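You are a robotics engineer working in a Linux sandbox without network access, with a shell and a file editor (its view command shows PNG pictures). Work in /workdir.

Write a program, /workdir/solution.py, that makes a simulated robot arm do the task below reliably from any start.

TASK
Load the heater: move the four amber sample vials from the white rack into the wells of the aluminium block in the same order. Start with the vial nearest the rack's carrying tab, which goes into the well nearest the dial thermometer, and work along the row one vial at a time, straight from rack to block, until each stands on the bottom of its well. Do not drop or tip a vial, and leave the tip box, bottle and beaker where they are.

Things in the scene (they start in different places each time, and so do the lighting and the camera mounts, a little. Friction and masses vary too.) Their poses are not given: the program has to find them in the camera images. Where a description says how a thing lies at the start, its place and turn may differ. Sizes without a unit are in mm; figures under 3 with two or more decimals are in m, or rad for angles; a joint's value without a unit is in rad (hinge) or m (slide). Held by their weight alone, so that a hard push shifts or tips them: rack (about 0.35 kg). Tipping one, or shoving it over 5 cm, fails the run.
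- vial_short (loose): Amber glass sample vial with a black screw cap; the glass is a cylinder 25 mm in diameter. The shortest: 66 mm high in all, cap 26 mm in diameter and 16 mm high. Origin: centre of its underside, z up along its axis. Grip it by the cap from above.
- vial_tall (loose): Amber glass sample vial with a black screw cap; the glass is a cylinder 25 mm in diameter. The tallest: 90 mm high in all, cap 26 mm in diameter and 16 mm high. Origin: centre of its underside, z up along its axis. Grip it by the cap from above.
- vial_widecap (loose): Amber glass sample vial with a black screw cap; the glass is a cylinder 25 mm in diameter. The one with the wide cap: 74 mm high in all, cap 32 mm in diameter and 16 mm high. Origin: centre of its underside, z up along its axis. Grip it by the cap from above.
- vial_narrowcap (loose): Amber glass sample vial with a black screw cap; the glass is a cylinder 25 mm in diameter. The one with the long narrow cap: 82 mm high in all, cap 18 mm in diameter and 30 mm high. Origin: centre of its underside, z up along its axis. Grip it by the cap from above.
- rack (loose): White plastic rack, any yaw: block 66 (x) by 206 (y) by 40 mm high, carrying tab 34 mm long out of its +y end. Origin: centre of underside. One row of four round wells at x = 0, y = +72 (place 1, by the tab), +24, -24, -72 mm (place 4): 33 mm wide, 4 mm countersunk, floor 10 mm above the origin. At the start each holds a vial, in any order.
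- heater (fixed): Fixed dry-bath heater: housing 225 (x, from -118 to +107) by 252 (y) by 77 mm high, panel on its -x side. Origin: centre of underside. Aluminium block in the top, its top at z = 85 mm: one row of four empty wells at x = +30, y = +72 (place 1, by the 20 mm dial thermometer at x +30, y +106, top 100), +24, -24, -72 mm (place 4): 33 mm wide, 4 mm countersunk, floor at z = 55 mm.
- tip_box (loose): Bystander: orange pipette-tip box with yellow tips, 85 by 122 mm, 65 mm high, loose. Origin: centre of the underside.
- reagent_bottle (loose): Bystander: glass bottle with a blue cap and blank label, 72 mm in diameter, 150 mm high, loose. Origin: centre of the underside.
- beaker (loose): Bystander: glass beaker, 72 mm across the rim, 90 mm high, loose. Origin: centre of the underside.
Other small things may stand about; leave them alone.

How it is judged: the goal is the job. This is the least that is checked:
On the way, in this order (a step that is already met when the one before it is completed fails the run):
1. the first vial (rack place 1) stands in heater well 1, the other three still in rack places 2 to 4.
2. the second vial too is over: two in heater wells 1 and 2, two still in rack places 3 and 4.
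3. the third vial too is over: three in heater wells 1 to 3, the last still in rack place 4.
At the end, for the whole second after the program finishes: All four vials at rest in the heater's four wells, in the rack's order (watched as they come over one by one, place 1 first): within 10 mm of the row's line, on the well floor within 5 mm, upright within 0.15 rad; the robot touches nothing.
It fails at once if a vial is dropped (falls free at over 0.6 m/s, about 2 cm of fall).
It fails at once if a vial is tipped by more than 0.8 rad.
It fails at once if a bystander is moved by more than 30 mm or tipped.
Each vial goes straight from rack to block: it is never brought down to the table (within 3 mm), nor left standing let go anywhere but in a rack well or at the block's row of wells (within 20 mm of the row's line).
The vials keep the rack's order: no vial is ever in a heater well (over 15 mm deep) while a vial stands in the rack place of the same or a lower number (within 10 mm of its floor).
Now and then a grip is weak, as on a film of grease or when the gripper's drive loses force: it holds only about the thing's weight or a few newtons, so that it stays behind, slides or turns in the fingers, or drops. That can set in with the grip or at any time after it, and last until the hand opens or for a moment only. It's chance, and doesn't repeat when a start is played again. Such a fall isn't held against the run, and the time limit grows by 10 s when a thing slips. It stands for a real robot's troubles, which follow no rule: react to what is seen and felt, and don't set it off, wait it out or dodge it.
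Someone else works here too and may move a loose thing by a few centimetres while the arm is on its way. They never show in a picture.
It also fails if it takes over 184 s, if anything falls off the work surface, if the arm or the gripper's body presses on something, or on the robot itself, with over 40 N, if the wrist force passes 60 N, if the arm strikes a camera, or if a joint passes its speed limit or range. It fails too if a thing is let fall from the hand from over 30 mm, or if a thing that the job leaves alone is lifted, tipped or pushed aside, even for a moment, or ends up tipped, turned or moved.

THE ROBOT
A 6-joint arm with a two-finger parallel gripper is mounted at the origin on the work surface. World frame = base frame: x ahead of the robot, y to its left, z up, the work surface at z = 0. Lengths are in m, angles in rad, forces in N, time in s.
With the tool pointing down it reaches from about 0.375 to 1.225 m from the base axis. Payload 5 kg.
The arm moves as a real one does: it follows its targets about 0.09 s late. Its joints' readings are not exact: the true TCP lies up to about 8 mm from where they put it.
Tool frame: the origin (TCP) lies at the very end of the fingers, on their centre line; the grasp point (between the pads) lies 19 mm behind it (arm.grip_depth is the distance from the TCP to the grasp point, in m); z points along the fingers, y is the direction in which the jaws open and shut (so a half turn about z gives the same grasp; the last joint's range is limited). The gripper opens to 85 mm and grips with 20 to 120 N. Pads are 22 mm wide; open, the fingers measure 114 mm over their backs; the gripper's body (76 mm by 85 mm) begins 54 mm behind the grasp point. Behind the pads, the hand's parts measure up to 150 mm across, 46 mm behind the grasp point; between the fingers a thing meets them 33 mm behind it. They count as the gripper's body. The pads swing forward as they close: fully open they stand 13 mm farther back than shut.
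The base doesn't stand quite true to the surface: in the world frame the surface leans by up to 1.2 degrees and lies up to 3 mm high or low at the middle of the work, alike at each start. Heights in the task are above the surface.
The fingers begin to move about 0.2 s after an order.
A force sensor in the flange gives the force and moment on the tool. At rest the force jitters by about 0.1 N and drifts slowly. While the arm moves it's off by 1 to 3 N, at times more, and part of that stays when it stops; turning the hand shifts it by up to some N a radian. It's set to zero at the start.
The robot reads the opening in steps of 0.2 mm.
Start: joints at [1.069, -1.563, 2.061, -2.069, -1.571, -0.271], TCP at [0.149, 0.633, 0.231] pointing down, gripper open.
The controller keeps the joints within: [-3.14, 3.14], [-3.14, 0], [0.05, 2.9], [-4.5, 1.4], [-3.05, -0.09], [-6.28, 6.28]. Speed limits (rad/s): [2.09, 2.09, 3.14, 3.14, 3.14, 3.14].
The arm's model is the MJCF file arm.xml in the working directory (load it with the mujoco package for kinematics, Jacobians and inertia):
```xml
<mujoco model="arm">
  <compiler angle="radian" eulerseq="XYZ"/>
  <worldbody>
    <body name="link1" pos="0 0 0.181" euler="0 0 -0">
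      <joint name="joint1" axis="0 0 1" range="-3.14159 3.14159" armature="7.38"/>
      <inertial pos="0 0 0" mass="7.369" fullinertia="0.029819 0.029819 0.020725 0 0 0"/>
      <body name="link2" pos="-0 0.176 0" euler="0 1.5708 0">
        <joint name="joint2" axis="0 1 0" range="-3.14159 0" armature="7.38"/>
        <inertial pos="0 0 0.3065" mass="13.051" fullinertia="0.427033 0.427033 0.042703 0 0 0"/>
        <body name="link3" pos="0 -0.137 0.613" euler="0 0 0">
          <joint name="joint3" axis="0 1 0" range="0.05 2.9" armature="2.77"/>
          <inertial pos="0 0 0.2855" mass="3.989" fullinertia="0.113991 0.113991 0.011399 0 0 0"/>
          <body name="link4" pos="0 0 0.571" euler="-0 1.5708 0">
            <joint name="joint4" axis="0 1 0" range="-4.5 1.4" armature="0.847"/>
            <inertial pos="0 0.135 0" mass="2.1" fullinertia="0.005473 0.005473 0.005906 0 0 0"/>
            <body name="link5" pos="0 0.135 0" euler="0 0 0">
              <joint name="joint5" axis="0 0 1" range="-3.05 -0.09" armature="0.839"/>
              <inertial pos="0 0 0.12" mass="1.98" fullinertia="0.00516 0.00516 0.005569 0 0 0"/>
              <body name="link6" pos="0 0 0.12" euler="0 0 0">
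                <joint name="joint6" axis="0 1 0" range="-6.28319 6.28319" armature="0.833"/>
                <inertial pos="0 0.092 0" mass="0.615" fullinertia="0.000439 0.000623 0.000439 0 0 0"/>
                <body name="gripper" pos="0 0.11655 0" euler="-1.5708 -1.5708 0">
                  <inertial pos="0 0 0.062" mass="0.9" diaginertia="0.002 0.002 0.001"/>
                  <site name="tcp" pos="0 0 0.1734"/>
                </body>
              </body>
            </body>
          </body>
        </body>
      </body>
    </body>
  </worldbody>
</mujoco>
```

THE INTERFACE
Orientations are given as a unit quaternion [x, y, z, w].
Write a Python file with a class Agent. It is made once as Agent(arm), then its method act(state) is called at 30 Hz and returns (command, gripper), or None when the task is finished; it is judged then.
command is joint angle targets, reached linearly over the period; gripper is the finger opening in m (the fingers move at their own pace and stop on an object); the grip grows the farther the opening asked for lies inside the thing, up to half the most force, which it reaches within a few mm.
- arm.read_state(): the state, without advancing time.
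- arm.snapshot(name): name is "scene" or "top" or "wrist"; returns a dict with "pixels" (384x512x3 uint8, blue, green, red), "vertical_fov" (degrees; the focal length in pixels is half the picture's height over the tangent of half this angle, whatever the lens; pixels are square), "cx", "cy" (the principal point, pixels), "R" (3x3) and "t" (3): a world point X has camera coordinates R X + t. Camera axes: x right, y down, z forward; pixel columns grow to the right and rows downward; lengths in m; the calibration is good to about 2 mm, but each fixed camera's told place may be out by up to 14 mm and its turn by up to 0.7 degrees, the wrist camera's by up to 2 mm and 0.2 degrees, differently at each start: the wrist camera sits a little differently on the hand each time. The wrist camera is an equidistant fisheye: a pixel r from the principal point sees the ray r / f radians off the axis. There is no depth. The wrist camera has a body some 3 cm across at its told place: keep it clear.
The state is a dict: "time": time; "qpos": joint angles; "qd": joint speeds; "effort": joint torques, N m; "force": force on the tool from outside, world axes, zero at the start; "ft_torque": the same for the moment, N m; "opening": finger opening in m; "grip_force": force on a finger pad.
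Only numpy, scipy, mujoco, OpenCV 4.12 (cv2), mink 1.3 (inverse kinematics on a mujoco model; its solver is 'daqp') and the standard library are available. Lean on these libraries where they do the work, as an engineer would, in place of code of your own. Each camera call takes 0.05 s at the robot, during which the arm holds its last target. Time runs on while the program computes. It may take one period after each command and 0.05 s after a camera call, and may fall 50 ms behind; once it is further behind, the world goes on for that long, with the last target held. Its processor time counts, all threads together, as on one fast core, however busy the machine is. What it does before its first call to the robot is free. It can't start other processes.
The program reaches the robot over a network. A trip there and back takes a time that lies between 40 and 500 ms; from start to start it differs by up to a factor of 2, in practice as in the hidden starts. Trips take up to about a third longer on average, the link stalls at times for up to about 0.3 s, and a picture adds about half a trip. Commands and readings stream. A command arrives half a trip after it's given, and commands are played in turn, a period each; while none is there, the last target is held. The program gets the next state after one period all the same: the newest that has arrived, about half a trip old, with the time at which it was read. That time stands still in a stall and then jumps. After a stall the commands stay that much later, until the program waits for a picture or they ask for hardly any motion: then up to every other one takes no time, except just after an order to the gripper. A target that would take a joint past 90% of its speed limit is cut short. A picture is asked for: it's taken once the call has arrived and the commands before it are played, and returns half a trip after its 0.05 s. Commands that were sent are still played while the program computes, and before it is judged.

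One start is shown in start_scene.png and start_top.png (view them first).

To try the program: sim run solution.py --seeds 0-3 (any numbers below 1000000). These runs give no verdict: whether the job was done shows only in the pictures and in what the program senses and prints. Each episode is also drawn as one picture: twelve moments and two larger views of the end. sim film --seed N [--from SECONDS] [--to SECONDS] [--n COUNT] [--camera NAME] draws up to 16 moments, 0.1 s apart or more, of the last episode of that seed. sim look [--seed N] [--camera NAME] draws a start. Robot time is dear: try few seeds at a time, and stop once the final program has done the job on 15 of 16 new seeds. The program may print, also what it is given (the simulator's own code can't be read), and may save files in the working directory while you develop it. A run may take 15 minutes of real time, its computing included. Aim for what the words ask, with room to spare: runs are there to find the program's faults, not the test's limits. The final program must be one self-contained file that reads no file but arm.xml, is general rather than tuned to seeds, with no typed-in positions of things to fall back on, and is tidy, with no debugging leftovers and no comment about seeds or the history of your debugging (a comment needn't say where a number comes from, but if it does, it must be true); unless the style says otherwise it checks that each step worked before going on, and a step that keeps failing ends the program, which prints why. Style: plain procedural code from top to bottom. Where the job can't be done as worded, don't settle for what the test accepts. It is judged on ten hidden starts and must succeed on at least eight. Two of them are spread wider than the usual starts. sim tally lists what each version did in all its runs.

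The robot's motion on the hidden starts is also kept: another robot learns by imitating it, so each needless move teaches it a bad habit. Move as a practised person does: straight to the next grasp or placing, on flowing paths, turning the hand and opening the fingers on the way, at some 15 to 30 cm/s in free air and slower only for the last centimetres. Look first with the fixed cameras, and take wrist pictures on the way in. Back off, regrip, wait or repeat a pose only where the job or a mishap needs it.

View /workdir/start_scene.png

View /workdir/start_top.png

```bash
cd /workdir; ls -la; cat arm.xml; sim --help; sim run --help; sim look --help; sim film --help; nproc; python -V
```

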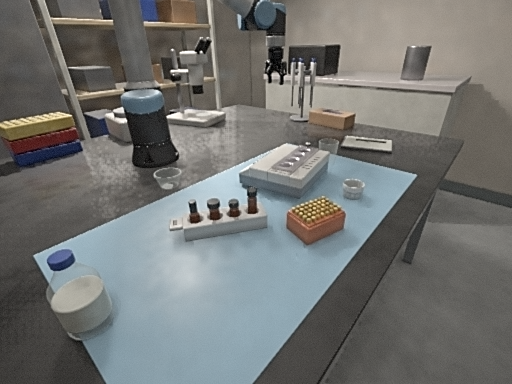

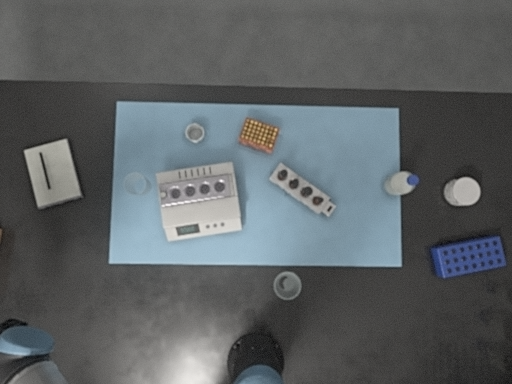

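```text
total 560
drwxr-xr-x  3 agent agent   4096 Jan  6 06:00 .
drwxr-xr-x 23 root  root    4096 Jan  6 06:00 ..
-rw-r--r--  1 agent agent   1916 Jan  1  1970 arm.xml
drwxr-xr-x  2 agent agent   4096 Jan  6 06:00 pics
-rw-r--r--  1 agent agent 287115 Jan  1  1970 start_scene.png
-rw-r--r--  1 agent agent 264335 Jan  1  1970 start_top.png
<mujoco model="arm">
  <compiler angle="radian" eulerseq="XYZ"/>
  <worldbody>
    <body name="link1" pos="0 0 0.181" euler="0 0 -0">
      <joint name="joint1" axis="0 0 1" range="-3.14159 3.14159" armature="7.38"/>
      <inertial pos="0 0 0" mass="7.369" fullinertia="0.029819 0.029819 0.020725 0 0 0"/>
      <body name="link2" pos="-0 0.176 0" euler="0 1.5708 0">
        <joint name="joint2" axis="0 1 0" range="-3.14159 0" armature="7.38"/>
        <inertial pos="0 0 0.3065" mass="13.051" fullinertia="0.427033 0.427033 0.042703 0 0 0"/>
        <body name="link3" pos="0 -0.137 0.613" euler="0 0 0">
          <joint name="joint3" axis="0 1 0" range="0.05 2.9" armature="2.77"/>
          <inertial pos="0 0 0.2855" mass="3.989" fullinertia="0.113991 0.113991 0.011399 0 0 0"/>
          <body name="link4" pos="0 0 0.571" euler="-0 1.5708 0">
            <joint name="joint4" axis="0 1 0" range="-4.5 1.4" armature="0.847"/>
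            <inertial pos="0 0.135 0" mass="2.1" fullinertia="0.005473 0.005473 0.005906 0 0 0"/>
            <body name="link5" pos="0 0.135 0" euler="0 0 0">
              <joint name="joint5" axis="0 0 1" range="-3.05 -0.09" armature="0.839"/>
              <inertial pos="0 0 0.12" mass="1.98" fullinertia="0.00516 0.00516 0.005569 0 0 0"/>
              <body name="link6" pos="0 0 0.12" euler="0 0 0">
                <joint name="joint6" axis="0 1 0" range="-6.28319 6.28319" armature="0.833"/>
                <inertial pos="0 0.092 0" mass="0.615" fullinertia="0.000439 0.000623 0.000439 0 0 0"/>
                <body name="gripper" pos="0 0.11655 0" euler="-1.5708 -1.5708 0">
                  <inertial pos="0 0 0.062" mass="0.9" diaginertia="0.002 0.002 0.001"/>
                  <site name="tcp" pos="0 0 0.1734"/>
                </body>
              </body>
            </body>
          </body>
        </body>
      </body>
    </body>
  </worldbody>
</mujoco>usage: sim [-h] {run,look,film,tally} ...

positional arguments:
  {run,look,film,tally}

options:
  -h, --help            show this help message and exit
usage: sim run [-h] [--seeds SEEDS] [--film] program

positional arguments:
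  program

options:
  -h, --help     show this help message and exit
  --seeds SEEDS
  --film
usage: sim look [-h] [--seed SEED] [--camera CAMERA]

options:
  -h, --help       show this help message and exit
  --seed SEED
  --camera CAMERA
usage: sim film [-h] [--seed SEED] [--from START] [--to STOP] [--n N]
                [--camera CAMERA]

options:
  -h, --help       show this help message and exit
  --seed SEED
  --from START
  --to STOP
  --n N
  --camera CAMERA
4
Python 3.13.15
```

```bash
cd /workdir; for s in 1 2 3; do sim look --seed $s; done; sim look --seed 1 --camera wrist; ls pics; sim tally
```

```text
picture: /workdir/pics/look_1.png
picture: /workdir/pics/look_2.png
picture: /workdir/pics/look_3.png
picture: /workdir/pics/look_4.png
look_1.png
look_2.png
look_3.png
look_4.png
no runs yet
```

View /workdir/pics/look_1.png

View /workdir/pics/look_2.png

View /workdir/pics/look_4.png

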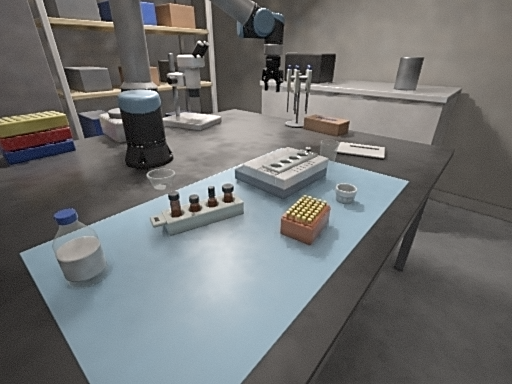

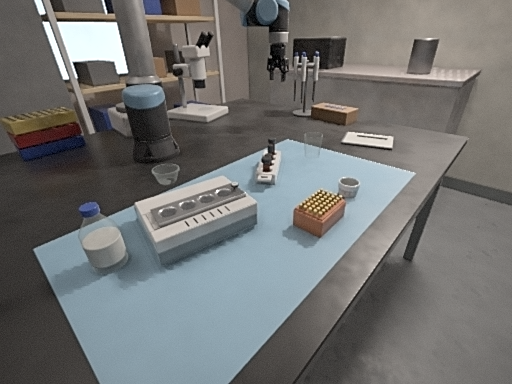

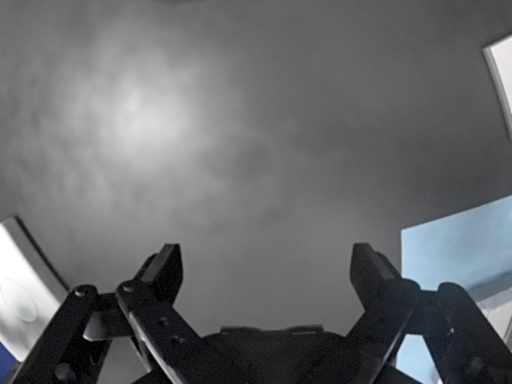

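```bash
cd /workdir; mkdir -p dev data; cat > dev/probe0.py <<'E'
import pickle, time, os, numpy as np
class Agent:
    def __init__(s, arm):
        s.arm=arm
        print([a for a in dir(arm) if not a.startswith('_')], arm.grip_depth)
    def act(s, st):
        d={'st':st}
        for n in ['top','scene','wrist']:
            d[n]=s.arm.snapshot(n); print(n,{k:v for k,v in d[n].items() if k!='pixels'}, s.arm.read_state()['time'])
        print(st)
        n=len([f for f in os.listdir('data') if f.startswith('p0_')])
        pickle.dump(d,open(f'data/p0_{n}.pkl','wb'))
        return None
E
sim run dev/probe0.py --seeds 0-1; ls data pics
```

```text
seed 0: ran (2.63 s)
  peaks (forces smoothed over 0.04 s; joint_speed as a share of its limit): {'wrist_N': 0.03, 'joint_speed': 0.0}
  printed:
    ['MotionError', 'grip_depth', 'read_state', 'snapshot'] 0.0187
    top {'vertical_fov': 58.89400578505556, 'cx': 255.20581063583091, 'cy': 193.9743927000581, 'R': array([[-0.01306028, -0.99985611, -0.01082553],
           [-0.99456398,  0.01410816, -0.1031671 ],
           [ 0.10330499,  0.00941929, -0.99460513]]), 't': array([0.02315967, 0.57908048, 1.12319371])} 0.2667
    scene {'vertical_fov': 71.80824969497155, 'cx': 256.35720213341074, 'cy': 190.70085013281573, 'R': array([[ 0.7436185 ,  0.66858155,  0.00549882],
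           [ 0.33049343, -0.36041153, -0.87228299],
           [-0.58121048,  0.65046309, -0.48897049]]), 't': array([-0.43646148, -0.13930422,  1.12943722])} 0.7167
    wrist {'vertical_fov': 65.70646984690485, 'cx': 259.17492862152363, 'cy': 194.21560407900085, 'R': array([[ 9.73321171e-01, -2.29446711e-01,  3.24003778e-04],
           [-2.20510807e-01, -9.35022627e-01,  2.77682680e-01],
           [-6.34104268e-02, -2.70345878e-01, -9.60672798e-01]]), 't': array([0.00586754, 0.58877307, 0.55929032])} 1.1917
    {'time': 0.0, 'qpos': array([ 1.06898805, -1.56330647,  2.06122278, -2.06879554, -1.57079985,
           -0.27103086]), 'qd': array([ 9.78177791e-04, -6.89724331e-04, -2.13771543e-03, -9.57762919e-04,
           -1.44070934e-03, -1.62998470e-05]), 'effort': array([-2.80938322e-01, -4.29778955e+01, -4.10988200e+01, -4.08539477e+00,
           -2.67739178e-02,  3.99495186e-03]), 'force': array([0., 0., 0.]), 'ft_torque': array([-7.48787655e-05, -1.05356815e-03,  6.37314332e-04]), 'grip_force': 0.0, 'opening': 0.085511}
seed 1: ran (2.88 s)
  peaks (forces smoothed over 0.04 s; joint_speed as a share of its limit): {'wrist_N': 0.03, 'joint_speed': 0.0}
  printed:
    ['MotionError', 'grip_depth', 'read_state', 'snapshot'] 0.0187
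    top {'vertical_fov': 58.89400578505556, 'cx': 255.20581063583091, 'cy': 193.9743927000581, 'R': array([[-0.01988651, -0.99959085, -0.02055883],
           [-0.99336209,  0.02208441, -0.11288952],
           [ 0.11329736,  0.01817738, -0.99339483]]), 't': array([0.05092891, 0.56423636, 1.13495984])} 0.3667
    scene {'vertical_fov': 71.80824969497155, 'cx': 256.35720213341074, 'cy': 190.70085013281573, 'R': array([[ 0.75503215,  0.65554201,  0.01382434],
           [ 0.3024648 , -0.32950787, -0.89439343],
           [-0.58175724,  0.67947717, -0.44706742]]), 't': array([-0.44990319, -0.13501077,  1.12146221])} 0.8583
    wrist {'vertical_fov': 65.70646984690485, 'cx': 259.17492862152363, 'cy': 194.21560407900085, 'R': array([[ 9.73321158e-01, -2.29446765e-01,  3.24075897e-04],
           [-2.20510874e-01, -9.35022591e-01,  2.77682749e-01],
           [-6.34103901e-02, -2.70345957e-01, -9.60672778e-01]]), 't': array([0.00586782, 0.5887728 , 0.5592915 ])} 1.4083
    {'time': 0.0, 'qpos': array([ 1.06900251, -1.56329322,  2.06120261, -2.06880994, -1.57079577,
           -0.27099262]), 'qd': array([-0.00044016,  0.0003101 , -0.00183521, -0.0001895 ,  0.00250608,
            0.00177332]), 'effort': array([-2.78759533e-01, -4.29910707e+01, -4.10938473e+01, -4.08390267e+00,
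           -1.56712945e-02,  9.33238876e-03]), 'force': array([0., 0., 0.]), 'ft_torque': array([0.01221145, 0.0081405 , 0.00460141]), 'grip_force': 0.0, 'opening': 0.085511}
2 run
data:
p0_0.pkl
p0_1.pkl

pics:
look_1.png
look_2.png
look_3.png
look_4.png
```

```bash
cd /workdir; mkdir -p data/top; for s in $(seq 2 25); do f=$(sim look --seed $s --camera top | awk '{print $2}'); mv $f data/top/t$s.png; done
python -c "
import cv2,numpy as np
ims=[cv2.imread(f'data/top/t{s}.png')[60:310,70:450] for s in range(2,26)]
cv2.imwrite('pics/m.png',np.vstack([np.hstack(ims[i:i+4]) for i in range(0,24,4)]))
im=cv2.imread('start_top.png')[130:260,140:350]
cv2.imwrite('pics/z.png',cv2.resize(im,None,fx=6,fy=6,interpolation=cv2.INTER_CUBIC))
"
```

View /workdir/pics/m.png

View /workdir/pics/z.png

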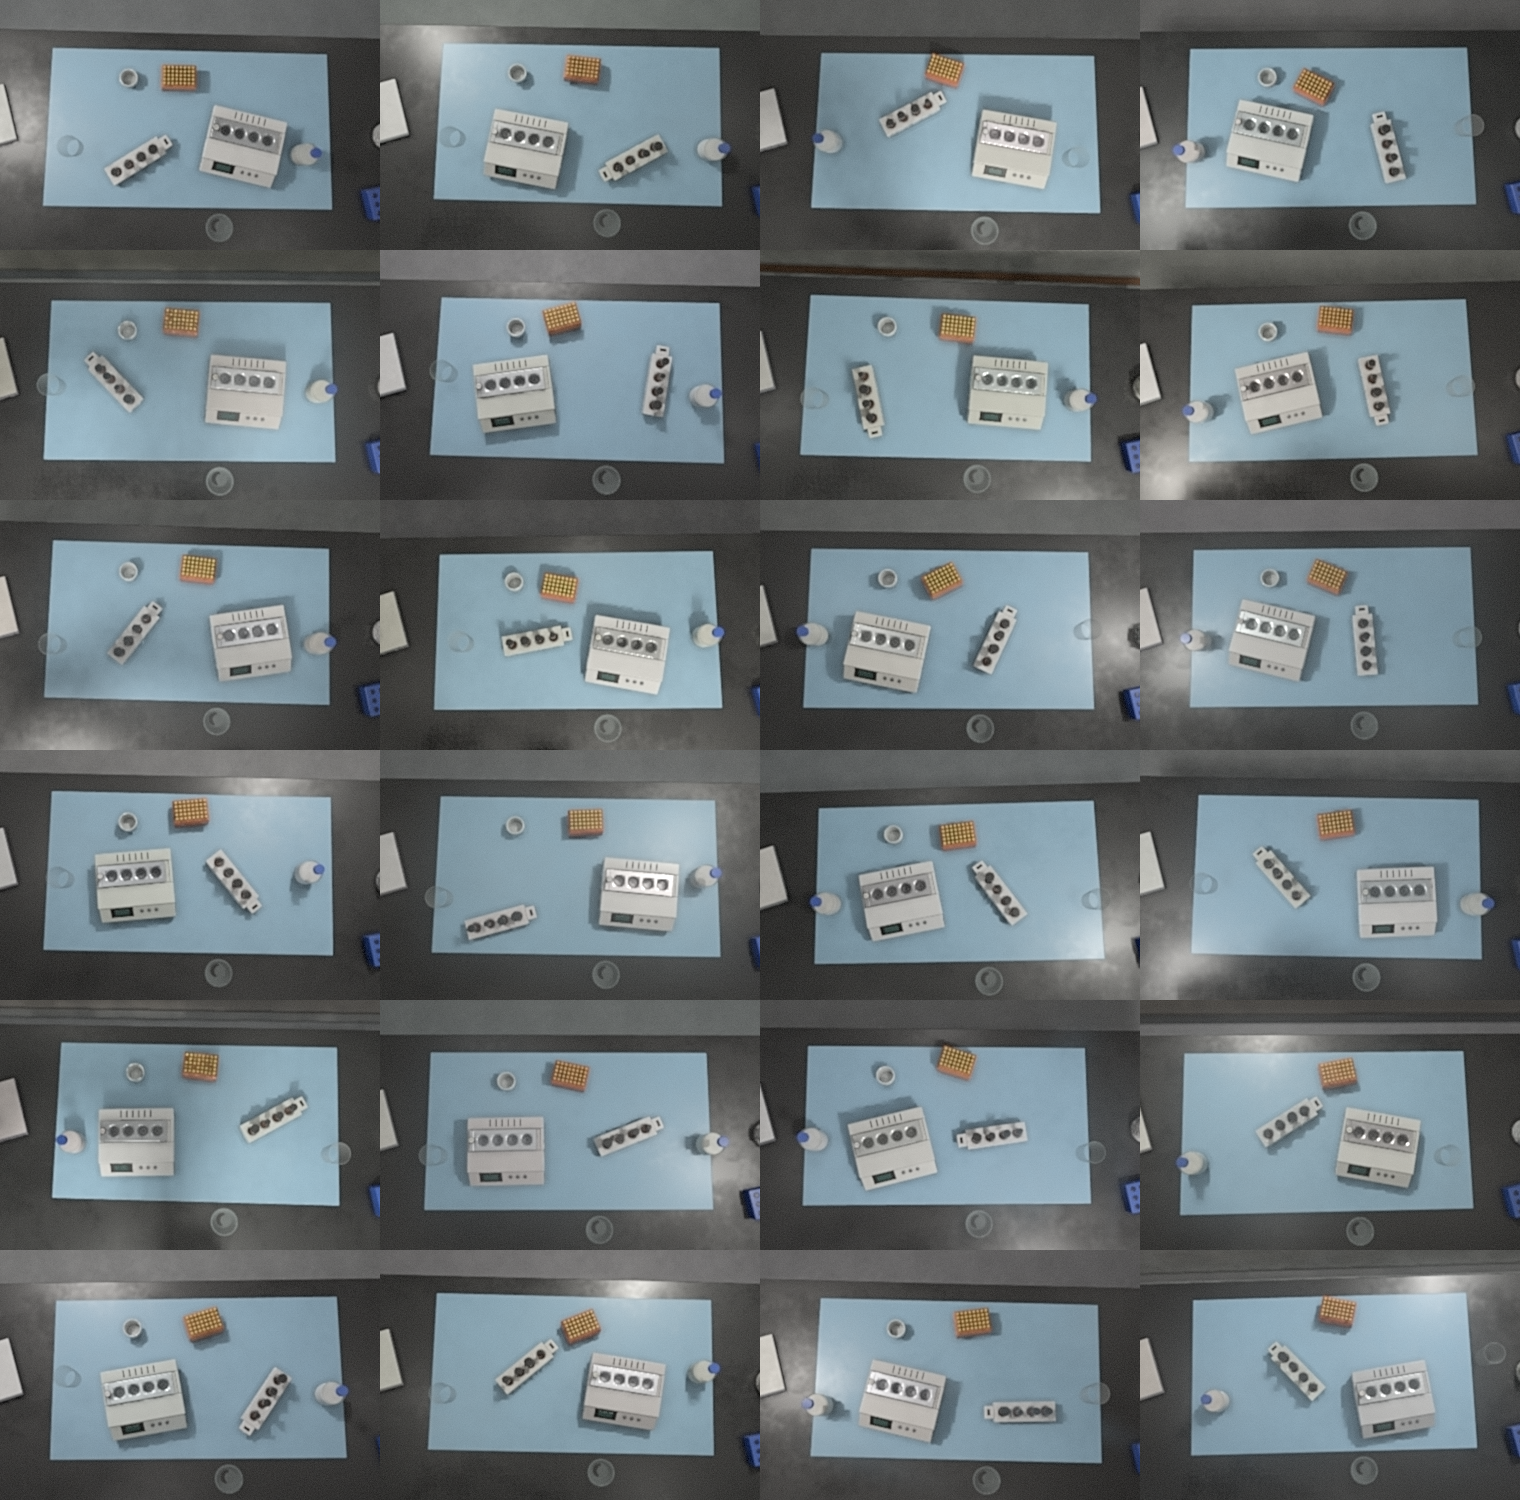

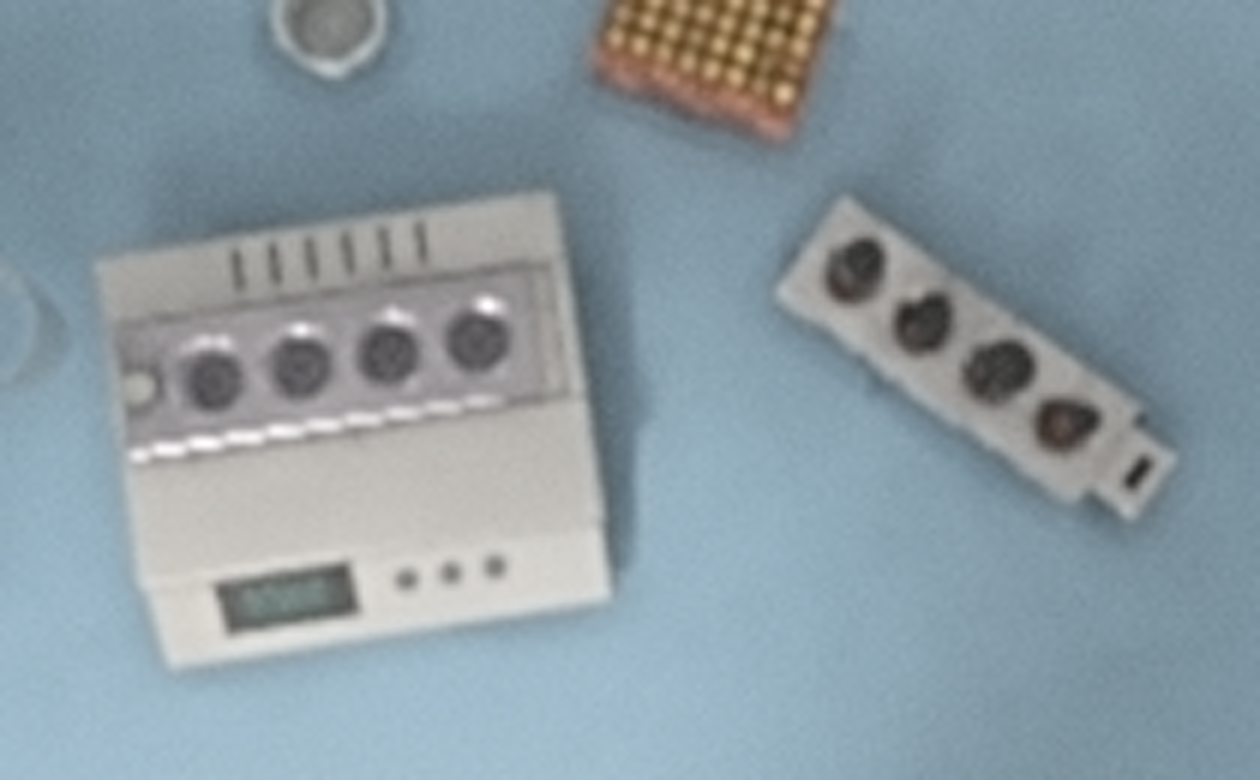

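```bash
cd /workdir; cat > dev/coarse.py <<'E'
import numpy as np, cv2, pickle, time, glob
WELL_Y=np.array([.072,.024,-.024,-.072])
def project(cam,P):
    X=P@cam['R'].T+cam['t']; f=192/np.tan(np.radians(cam['vertical_fov'])/2)
    return X[...,:2]/X[...,2:]*f+[cam['cx'],cam['cy']]
def whiteness(img):
    p=cv2.GaussianBlur(img,(0,0),0.7).astype(np.float32)
    lo,hi=p.min(2),p.max(2)
    return np.clip(lo-2.0*(hi-lo),0,None)
def plan_view(cam,image,lo,hi,z,step):
    x,y=np.meshgrid(np.arange(lo[0],hi[0],step),np.arange(lo[1],hi[1],step),indexing='ij')
    uv=project(cam,np.stack([x,y,np.full_like(x,z)],-1)).astype(np.float32)
    return cv2.remap(image,uv,None,cv2.INTER_LINEAR)
def rack_pattern(x,y):
    v=((abs(x)<.033)&(abs(y)<.103))|((abs(x)<.022)&(y>0)&(y<.137))
    for w in WELL_Y: v&=np.hypot(x,y-w)>.016
    return v, (abs(x)<.05)&(abs(y)<.15)
def heater_pattern(x,y):
    v=(x>-.118)&(x<.107)&(abs(y)<.126)
    for w in WELL_Y: v&=np.hypot(x-.03,y-w)>.0165
    v&=~((abs(x+.092)<.014)&(abs(y-.052)<.036))
    return v,(abs(x+.005)<.135)&(abs(y)<.148)
def search(view,lo,step,pattern,radius,yaws):
    n=int(radius/step); g=np.arange(-n,n+1)*step
    x,y=np.meshgrid(g,g,indexing='ij'); best=[]
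    for a in yaws:
        c,s=np.cos(a),np.sin(a)
        v,m=pattern(c*x+s*y,c*y-s*x); v=v.astype(np.float32); m=m.astype(np.float32)
        k=(v-v[m>0].mean())*m; k/=(k*v).sum()
        r=cv2.filter2D(view,-1,k,borderType=cv2.BORDER_CONSTANT)
        i=np.unravel_index(r.argmax(),r.shape); best.append((r[i],lo[0]+i[0]*step,lo[1]+i[1]*step,a))
    return np.array(best)
def find(cam):
    W=whiteness(cam['pixels']); lo,hi=(.25,-.7),(1.1,.7); st=.005
    out=[]
    for pat,z,r in ((heater_pattern,.077,.21),(rack_pattern,.04,.16)):
        v=np.clip((plan_view(cam,W,lo,hi,z,st)-50)/60,0,1)
        b=search(v,lo,st,pat,r,np.radians(np.arange(0,360,5)))
        i=b[:,0].argmax(); far=abs((b[:,3]-b[i,3]+np.pi)%(2*np.pi)-np.pi)>.6
        out.append((b[i],b[far,0].max()))
    return out
if __name__=='__main__':
    cam=pickle.load(open('data/p0_0.pkl','rb'))['top']; ims=[]
    for s in range(2,26):
        cam['pixels']=im=cv2.imread(f'data/top/t{s}.png'); t=time.process_time(); o=find(cam)
        print(s,[(b.round(3),round(f,2)) for b,f in o],round(time.process_time()-t,2))
        im=cv2.cvtColor(np.clip(whiteness(im)*1.3,0,255).astype(np.uint8),cv2.COLOR_GRAY2BGR)
        for (b,_),z,x0 in zip(o,(.085,.04),(.03,0)):
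            c,sn=np.cos(b[3]),np.sin(b[3])
            for k,w in enumerate(WELL_Y):
                u=project(cam,np.array([b[1]+c*x0-sn*w,b[2]+sn*x0+c*w,z])); cv2.circle(im,tuple(u.round().astype(int)),3,(0,0,255) if k==0 else (0,255,0),-1)
        ims.append(im[60:310,70:450])
    cv2.imwrite('pics/m.png',np.vstack([np.hstack(ims[i:i+4]) for i in range(0,24,4)]))
E
python dev/coarse.py
```

View /workdir/pics/m.png

```text
2 [(array([ 0.834,  0.525, -0.15 ,  6.021]), np.float64(0.62)), (array([0.67 , 0.48 , 0.21 , 3.665]), np.float64(0.57))] 1.5
3 [(array([0.687, 0.525, 0.17 , 6.109]), np.float64(0.5)), (array([ 0.716,  0.485, -0.2  ,  0.436]), np.float64(0.56))] 1.15
4 [(array([ 0.521,  0.515, -0.19 ,  6.109]), np.float64(0.49)), (array([0.601, 0.635, 0.165, 3.578]), np.float64(0.52))] 1.23
5 [(array([0.623, 0.55 , 0.225, 6.021]), np.float64(0.46)), (array([ 0.679,  0.505, -0.17 ,  4.887]), np.float64(0.55))] 1.49
6 [(array([ 0.499,  0.54 , -0.16 ,  6.196]), np.float64(0.45)), (array([0.648, 0.575, 0.28 , 5.498]), np.float64(0.55))] 1.38
7 [(array([0.681, 0.54 , 0.21 , 0.087]), np.float64(0.53)), (array([ 0.681,  0.56 , -0.275,  4.538]), np.float64(0.53))] 1.16
8 [(array([ 0.649,  0.535, -0.17 ,  6.196]), np.float64(0.51)), (array([0.593, 0.525, 0.305, 1.745]), np.float64(0.52))] 1.35
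9 [(array([0.562, 0.545, 0.195, 0.175]), np.float64(0.43)), (array([ 0.623,  0.555, -0.125,  1.745]), np.float64(0.51))] 1.29
10 [(array([ 0.729,  0.535, -0.175,  0.087]), np.float64(0.63)), (array([0.697, 0.565, 0.22 , 4.014]), np.float64(0.52))] 1.48
11 [(array([ 0.615,  0.495, -0.165,  6.109]), np.float64(0.48)), (array([0.605, 0.545, 0.15 , 3.316]), np.float64(0.48))] 1.41
12 [(array([0.722, 0.515, 0.235, 6.109]), np.float64(0.55)), (array([ 0.687,  0.535, -0.13 ,  4.276]), np.float64(0.53))] 1.41
13 [(array([0.529, 0.55 , 0.215, 6.021]), np.float64(0.43)), (array([ 0.734,  0.525, -0.095,  4.8  ]), np.float64(0.57))] 1.12
14 [(array([0.703, 0.57 , 0.205, 0.087]), np.float64(0.51)), (array([ 0.59 ,  0.58 , -0.12 ,  2.182]), np.float64(0.51))] 1.02
15 [(array([ 0.44 ,  0.53 , -0.2  ,  6.196]), np.float64(0.41)), (array([0.688, 0.44 , 0.275, 3.403]), np.float64(0.54))] 1.12
16 [(array([0.819, 0.515, 0.185, 0.175]), np.float64(0.62)), (array([ 0.619,  0.525, -0.15 ,  5.323]), np.float64(0.53))] 1.4
17 [(array([ 0.76 ,  0.505, -0.195,  0.   ]), np.float64(0.58)), (array([0.659, 0.585, 0.185, 5.411]), np.float64(0.52))] 1.19
18 [(array([0.741, 0.545, 0.205, 0.   ]), np.float64(0.59)), (array([ 0.589,  0.605, -0.25 ,  3.578]), np.float64(0.51))] 1.23
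19 [(array([0.739, 0.515, 0.235, 0.   ]), np.float64(0.59)), (array([ 0.585,  0.555, -0.165,  3.491]), np.float64(0.5))] 1.45
20 [(array([0.739, 0.525, 0.215, 0.262]), np.float64(0.56)), (array([ 0.672,  0.555, -0.135,  0.087]), np.float64(0.53))] 1.38
21 [(array([ 0.685,  0.52 , -0.135,  6.109]), np.float64(0.5)), (array([0.484, 0.61 , 0.17 , 3.665]), np.float64(0.45))] 1.19
22 [(array([0.669, 0.52 , 0.18 , 0.175]), np.float64(0.47)), (array([ 0.701,  0.515, -0.235,  0.96 ]), np.float64(0.54))] 1.26
23 [(array([ 0.657,  0.54 , -0.155,  6.109]), np.float64(0.54)), (array([0.636, 0.625, 0.18 , 3.84 ]), np.float64(0.55))] 1.28
24 [(array([0.561, 0.515, 0.18 , 6.021]), np.float64(0.43)), (array([ 0.726,  0.465, -0.225,  0.   ]), np.float64(0.55))] 1.66
25 [(array([ 0.672,  0.515, -0.185,  0.175]), np.float64(0.54)), (array([0.675, 0.61 , 0.13 , 5.498]), np.float64(0.55))] 1.58
```

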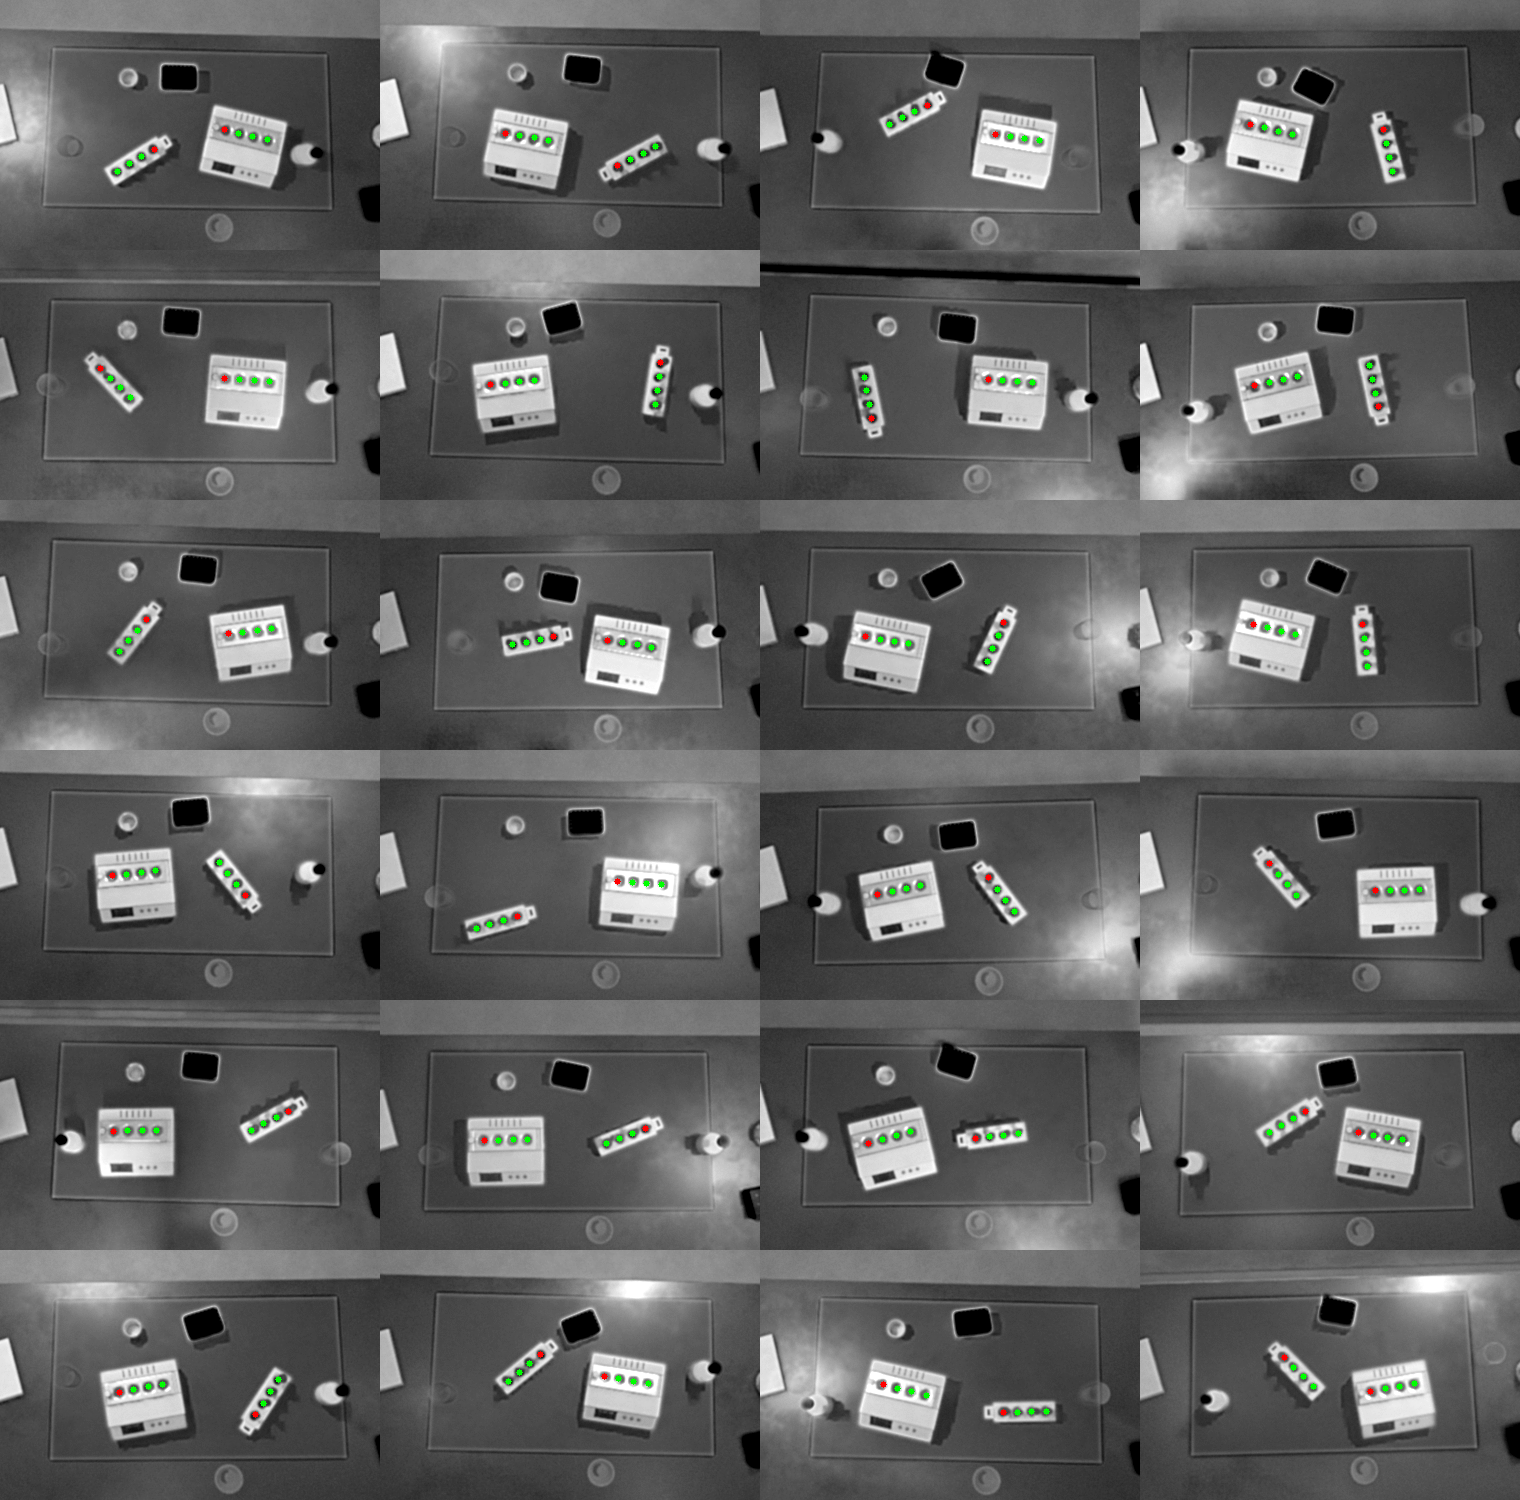

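```bash
cd /workdir; cat > dev/probe1.py <<'E'
import pickle, os, numpy as np, mujoco, cv2
from scipy.spatial.transform import Rotation as Rot
E
sed -n '2,/^if __name__/p' dev/coarse.py | head -n -1 >> dev/probe1.py
cat >> dev/probe1.py <<'E'
M=mujoco.MjModel.from_xml_path('arm.xml'); D=mujoco.MjData(M)
def fk(q):
    D.qpos[:]=q; mujoco.mj_kinematics(M,D); mujoco.mj_comPos(M,D)
    return D.site_xpos[0].copy(), D.site_xmat[0].reshape(3,3).copy()
def down(a):
    c,s=np.cos(a),np.sin(a); return np.array([[c,s,0],[s,-c,0],[0,0,-1.]])
def ik(q,p,R):
    q=q.copy(); J=np.zeros((6,6))
    for _ in range(4):
        p0,R0=fk(q); mujoco.mj_jacSite(M,D,J[:3],J[3:],0)
        q+=np.linalg.solve(J,np.r_[p-p0,Rot.from_matrix(R@R0.T).as_rotvec()])
    return q
def wrap(a): return (a+np.pi)%(2*np.pi)-np.pi
class Agent:
    def __init__(s,arm): s.arm=arm; s.g=None
    def act(s,st):
        s.st=st
        if s.g is None: s.g=s.run()
        return next(s.g,None)
    def move(s,p,a,g):
        p0,R=fk(s.q); a0=np.arctan2(R[1,0],R[0,0]); da=wrap(a-a0)
        n=int(30*max(np.linalg.norm(p-p0)/.25,abs(da)/1.2,.7))
        for i in range(1,n+1):
            u=i/n;u=u**3*(10-15*u+6*u*u); s.q=ik(s.q,p0+u*(p-p0),down(a0+u*da)); yield s.q,g
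        for i in range(6): yield s.q,g
    def snap(s,tag):
        c=s.arm.snapshot('wrist'); s.log.append((tag,c,s.q.copy(),s.arm.read_state()))
        p,R=fk(s.q); print(tag,R.T@(-c['R'].T@c['t']-p),(c['R']@R).round(4).tolist())
    def run(s):
        s.q=s.st['qpos'].copy(); top=s.arm.snapshot('top'); s.log=[('top',top,s.q.copy(),s.st)]
        (h,_),(r,_)=find(top); print(h,r)
        def well(b,x0,k,z):
            c,sn=np.cos(b[3]),np.sin(b[3]); w=WELL_Y[k]; return np.array([b[1]+c*x0-sn*w,b[2]+sn*x0+c*w,z])
        yield from s.move(well(r,0,0,.2),r[3]+np.pi/2,.085); s.snap('r0hi')
        yield from s.move(well(r,0,0,.14),r[3]+np.pi/2,.055); s.snap('r0')
        yield from s.move(well(r,0,3,.14),r[3]+np.pi/2,.055); s.snap('r3')
        yield from s.move(well(r,0,3,.2),r[3]+np.pi/2,.055)
        yield from s.move(well(h,.03,0,.18),h[3]+np.pi/2,.026); s.snap('h0')
        yield from s.move(well(h,.03,3,.18),h[3]+np.pi/2,.0); s.snap('h3')
        n=len([f for f in os.listdir('data') if f.startswith('p1_')])
        pickle.dump(s.log,open(f'data/p1_{n}.pkl','wb'))
E
sim run dev/probe1.py --seeds 2-3
python -c "
import pickle,cv2,numpy as np
for n in (0,1):
  L=pickle.load(open(f'data/p1_{n}.pkl','rb'))
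  ims=[l[1]['pixels'] for l in L]
  cv2.imwrite(f'pics/w{n}.png',np.vstack([np.hstack(ims[:3]),np.hstack(ims[3:])]))
"
```

View /workdir/pics/w0.png

View /workdir/pics/w1.png

```text
seed 2: ran (13.17 s, 0.92 s of it while the program computed)
  peaks (forces smoothed over 0.04 s; joint_speed as a share of its limit): {'wrist_N': 2.41, 'joint_speed': 0.9}
  printed:
    [ 0.76638138  0.55       -0.175       6.02138592] [0.66278571 0.49       0.19       3.75245789]
    r0hi [ 0.07093153 -0.00547917 -0.14244553] [[-0.0007, 1.0, -0.0003], [-0.9606, -0.0008, -0.2778], [-0.2778, 0.0001, 0.9606]]
    r0 [ 0.07091434 -0.00546564 -0.14240351] [[-0.0007, 1.0, -0.0004], [-0.9606, -0.0008, -0.2779], [-0.2779, 0.0002, 0.9606]]
    r3 [ 0.07088879 -0.0054862  -0.14246719] [[-0.0004, 1.0, -0.0002], [-0.9606, -0.0004, -0.2778], [-0.2778, 0.0001, 0.9606]]
    h0 [ 0.07094544 -0.00544856 -0.14244068] [[-0.0014, 1.0, -0.0003], [-0.9606, -0.0015, -0.2778], [-0.2778, -0.0001, 0.9606]]
    h3 [ 0.07087258 -0.00544892 -0.1424343 ] [[-0.001, 1.0, -0.0003], [-0.9606, -0.0011, -0.2778], [-0.2778, -0.0, 0.9606]]
seed 3: ran (13.44 s, 0.85 s of it while the program computed)
  peaks (forces smoothed over 0.04 s; joint_speed as a share of its limit): {'wrist_N': 2.94, 'joint_speed': 0.65}
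  printed:
    [0.67490464 0.51       0.17       6.10865238] [ 0.72393948  0.485      -0.21        0.52359878]
    r0hi [ 0.07091649 -0.00547976 -0.14244576] [[-0.0007, 1.0, -0.0003], [-0.9606, -0.0008, -0.2778], [-0.2778, 0.0001, 0.9606]]
    r0 [ 0.07094078 -0.00549003 -0.14242254] [[-0.0007, 1.0, -0.0002], [-0.9607, -0.0008, -0.2776], [-0.2776, 0.0, 0.9607]]
    r3 [ 0.07088884 -0.0054951  -0.14241   ] [[-0.0008, 1.0, -0.0003], [-0.9607, -0.0008, -0.2777], [-0.2777, 0.0, 0.9607]]
    h0 [ 0.07093225 -0.00549131 -0.14244473] [[-0.0006, 1.0, -0.0003], [-0.9606, -0.0007, -0.2778], [-0.2778, 0.0001, 0.9606]]
    h3 [ 0.07100421 -0.00541388 -0.14247603] [[-0.0012, 1.0, -0.0004], [-0.9606, -0.0012, -0.2778], [-0.2778, 0.0, 0.9606]]
seed 2 drawn, picture: /workdir/pics/film_4_2.png
seed 3 drawn, picture: /workdir/pics/film_4_3.png
2 run
```

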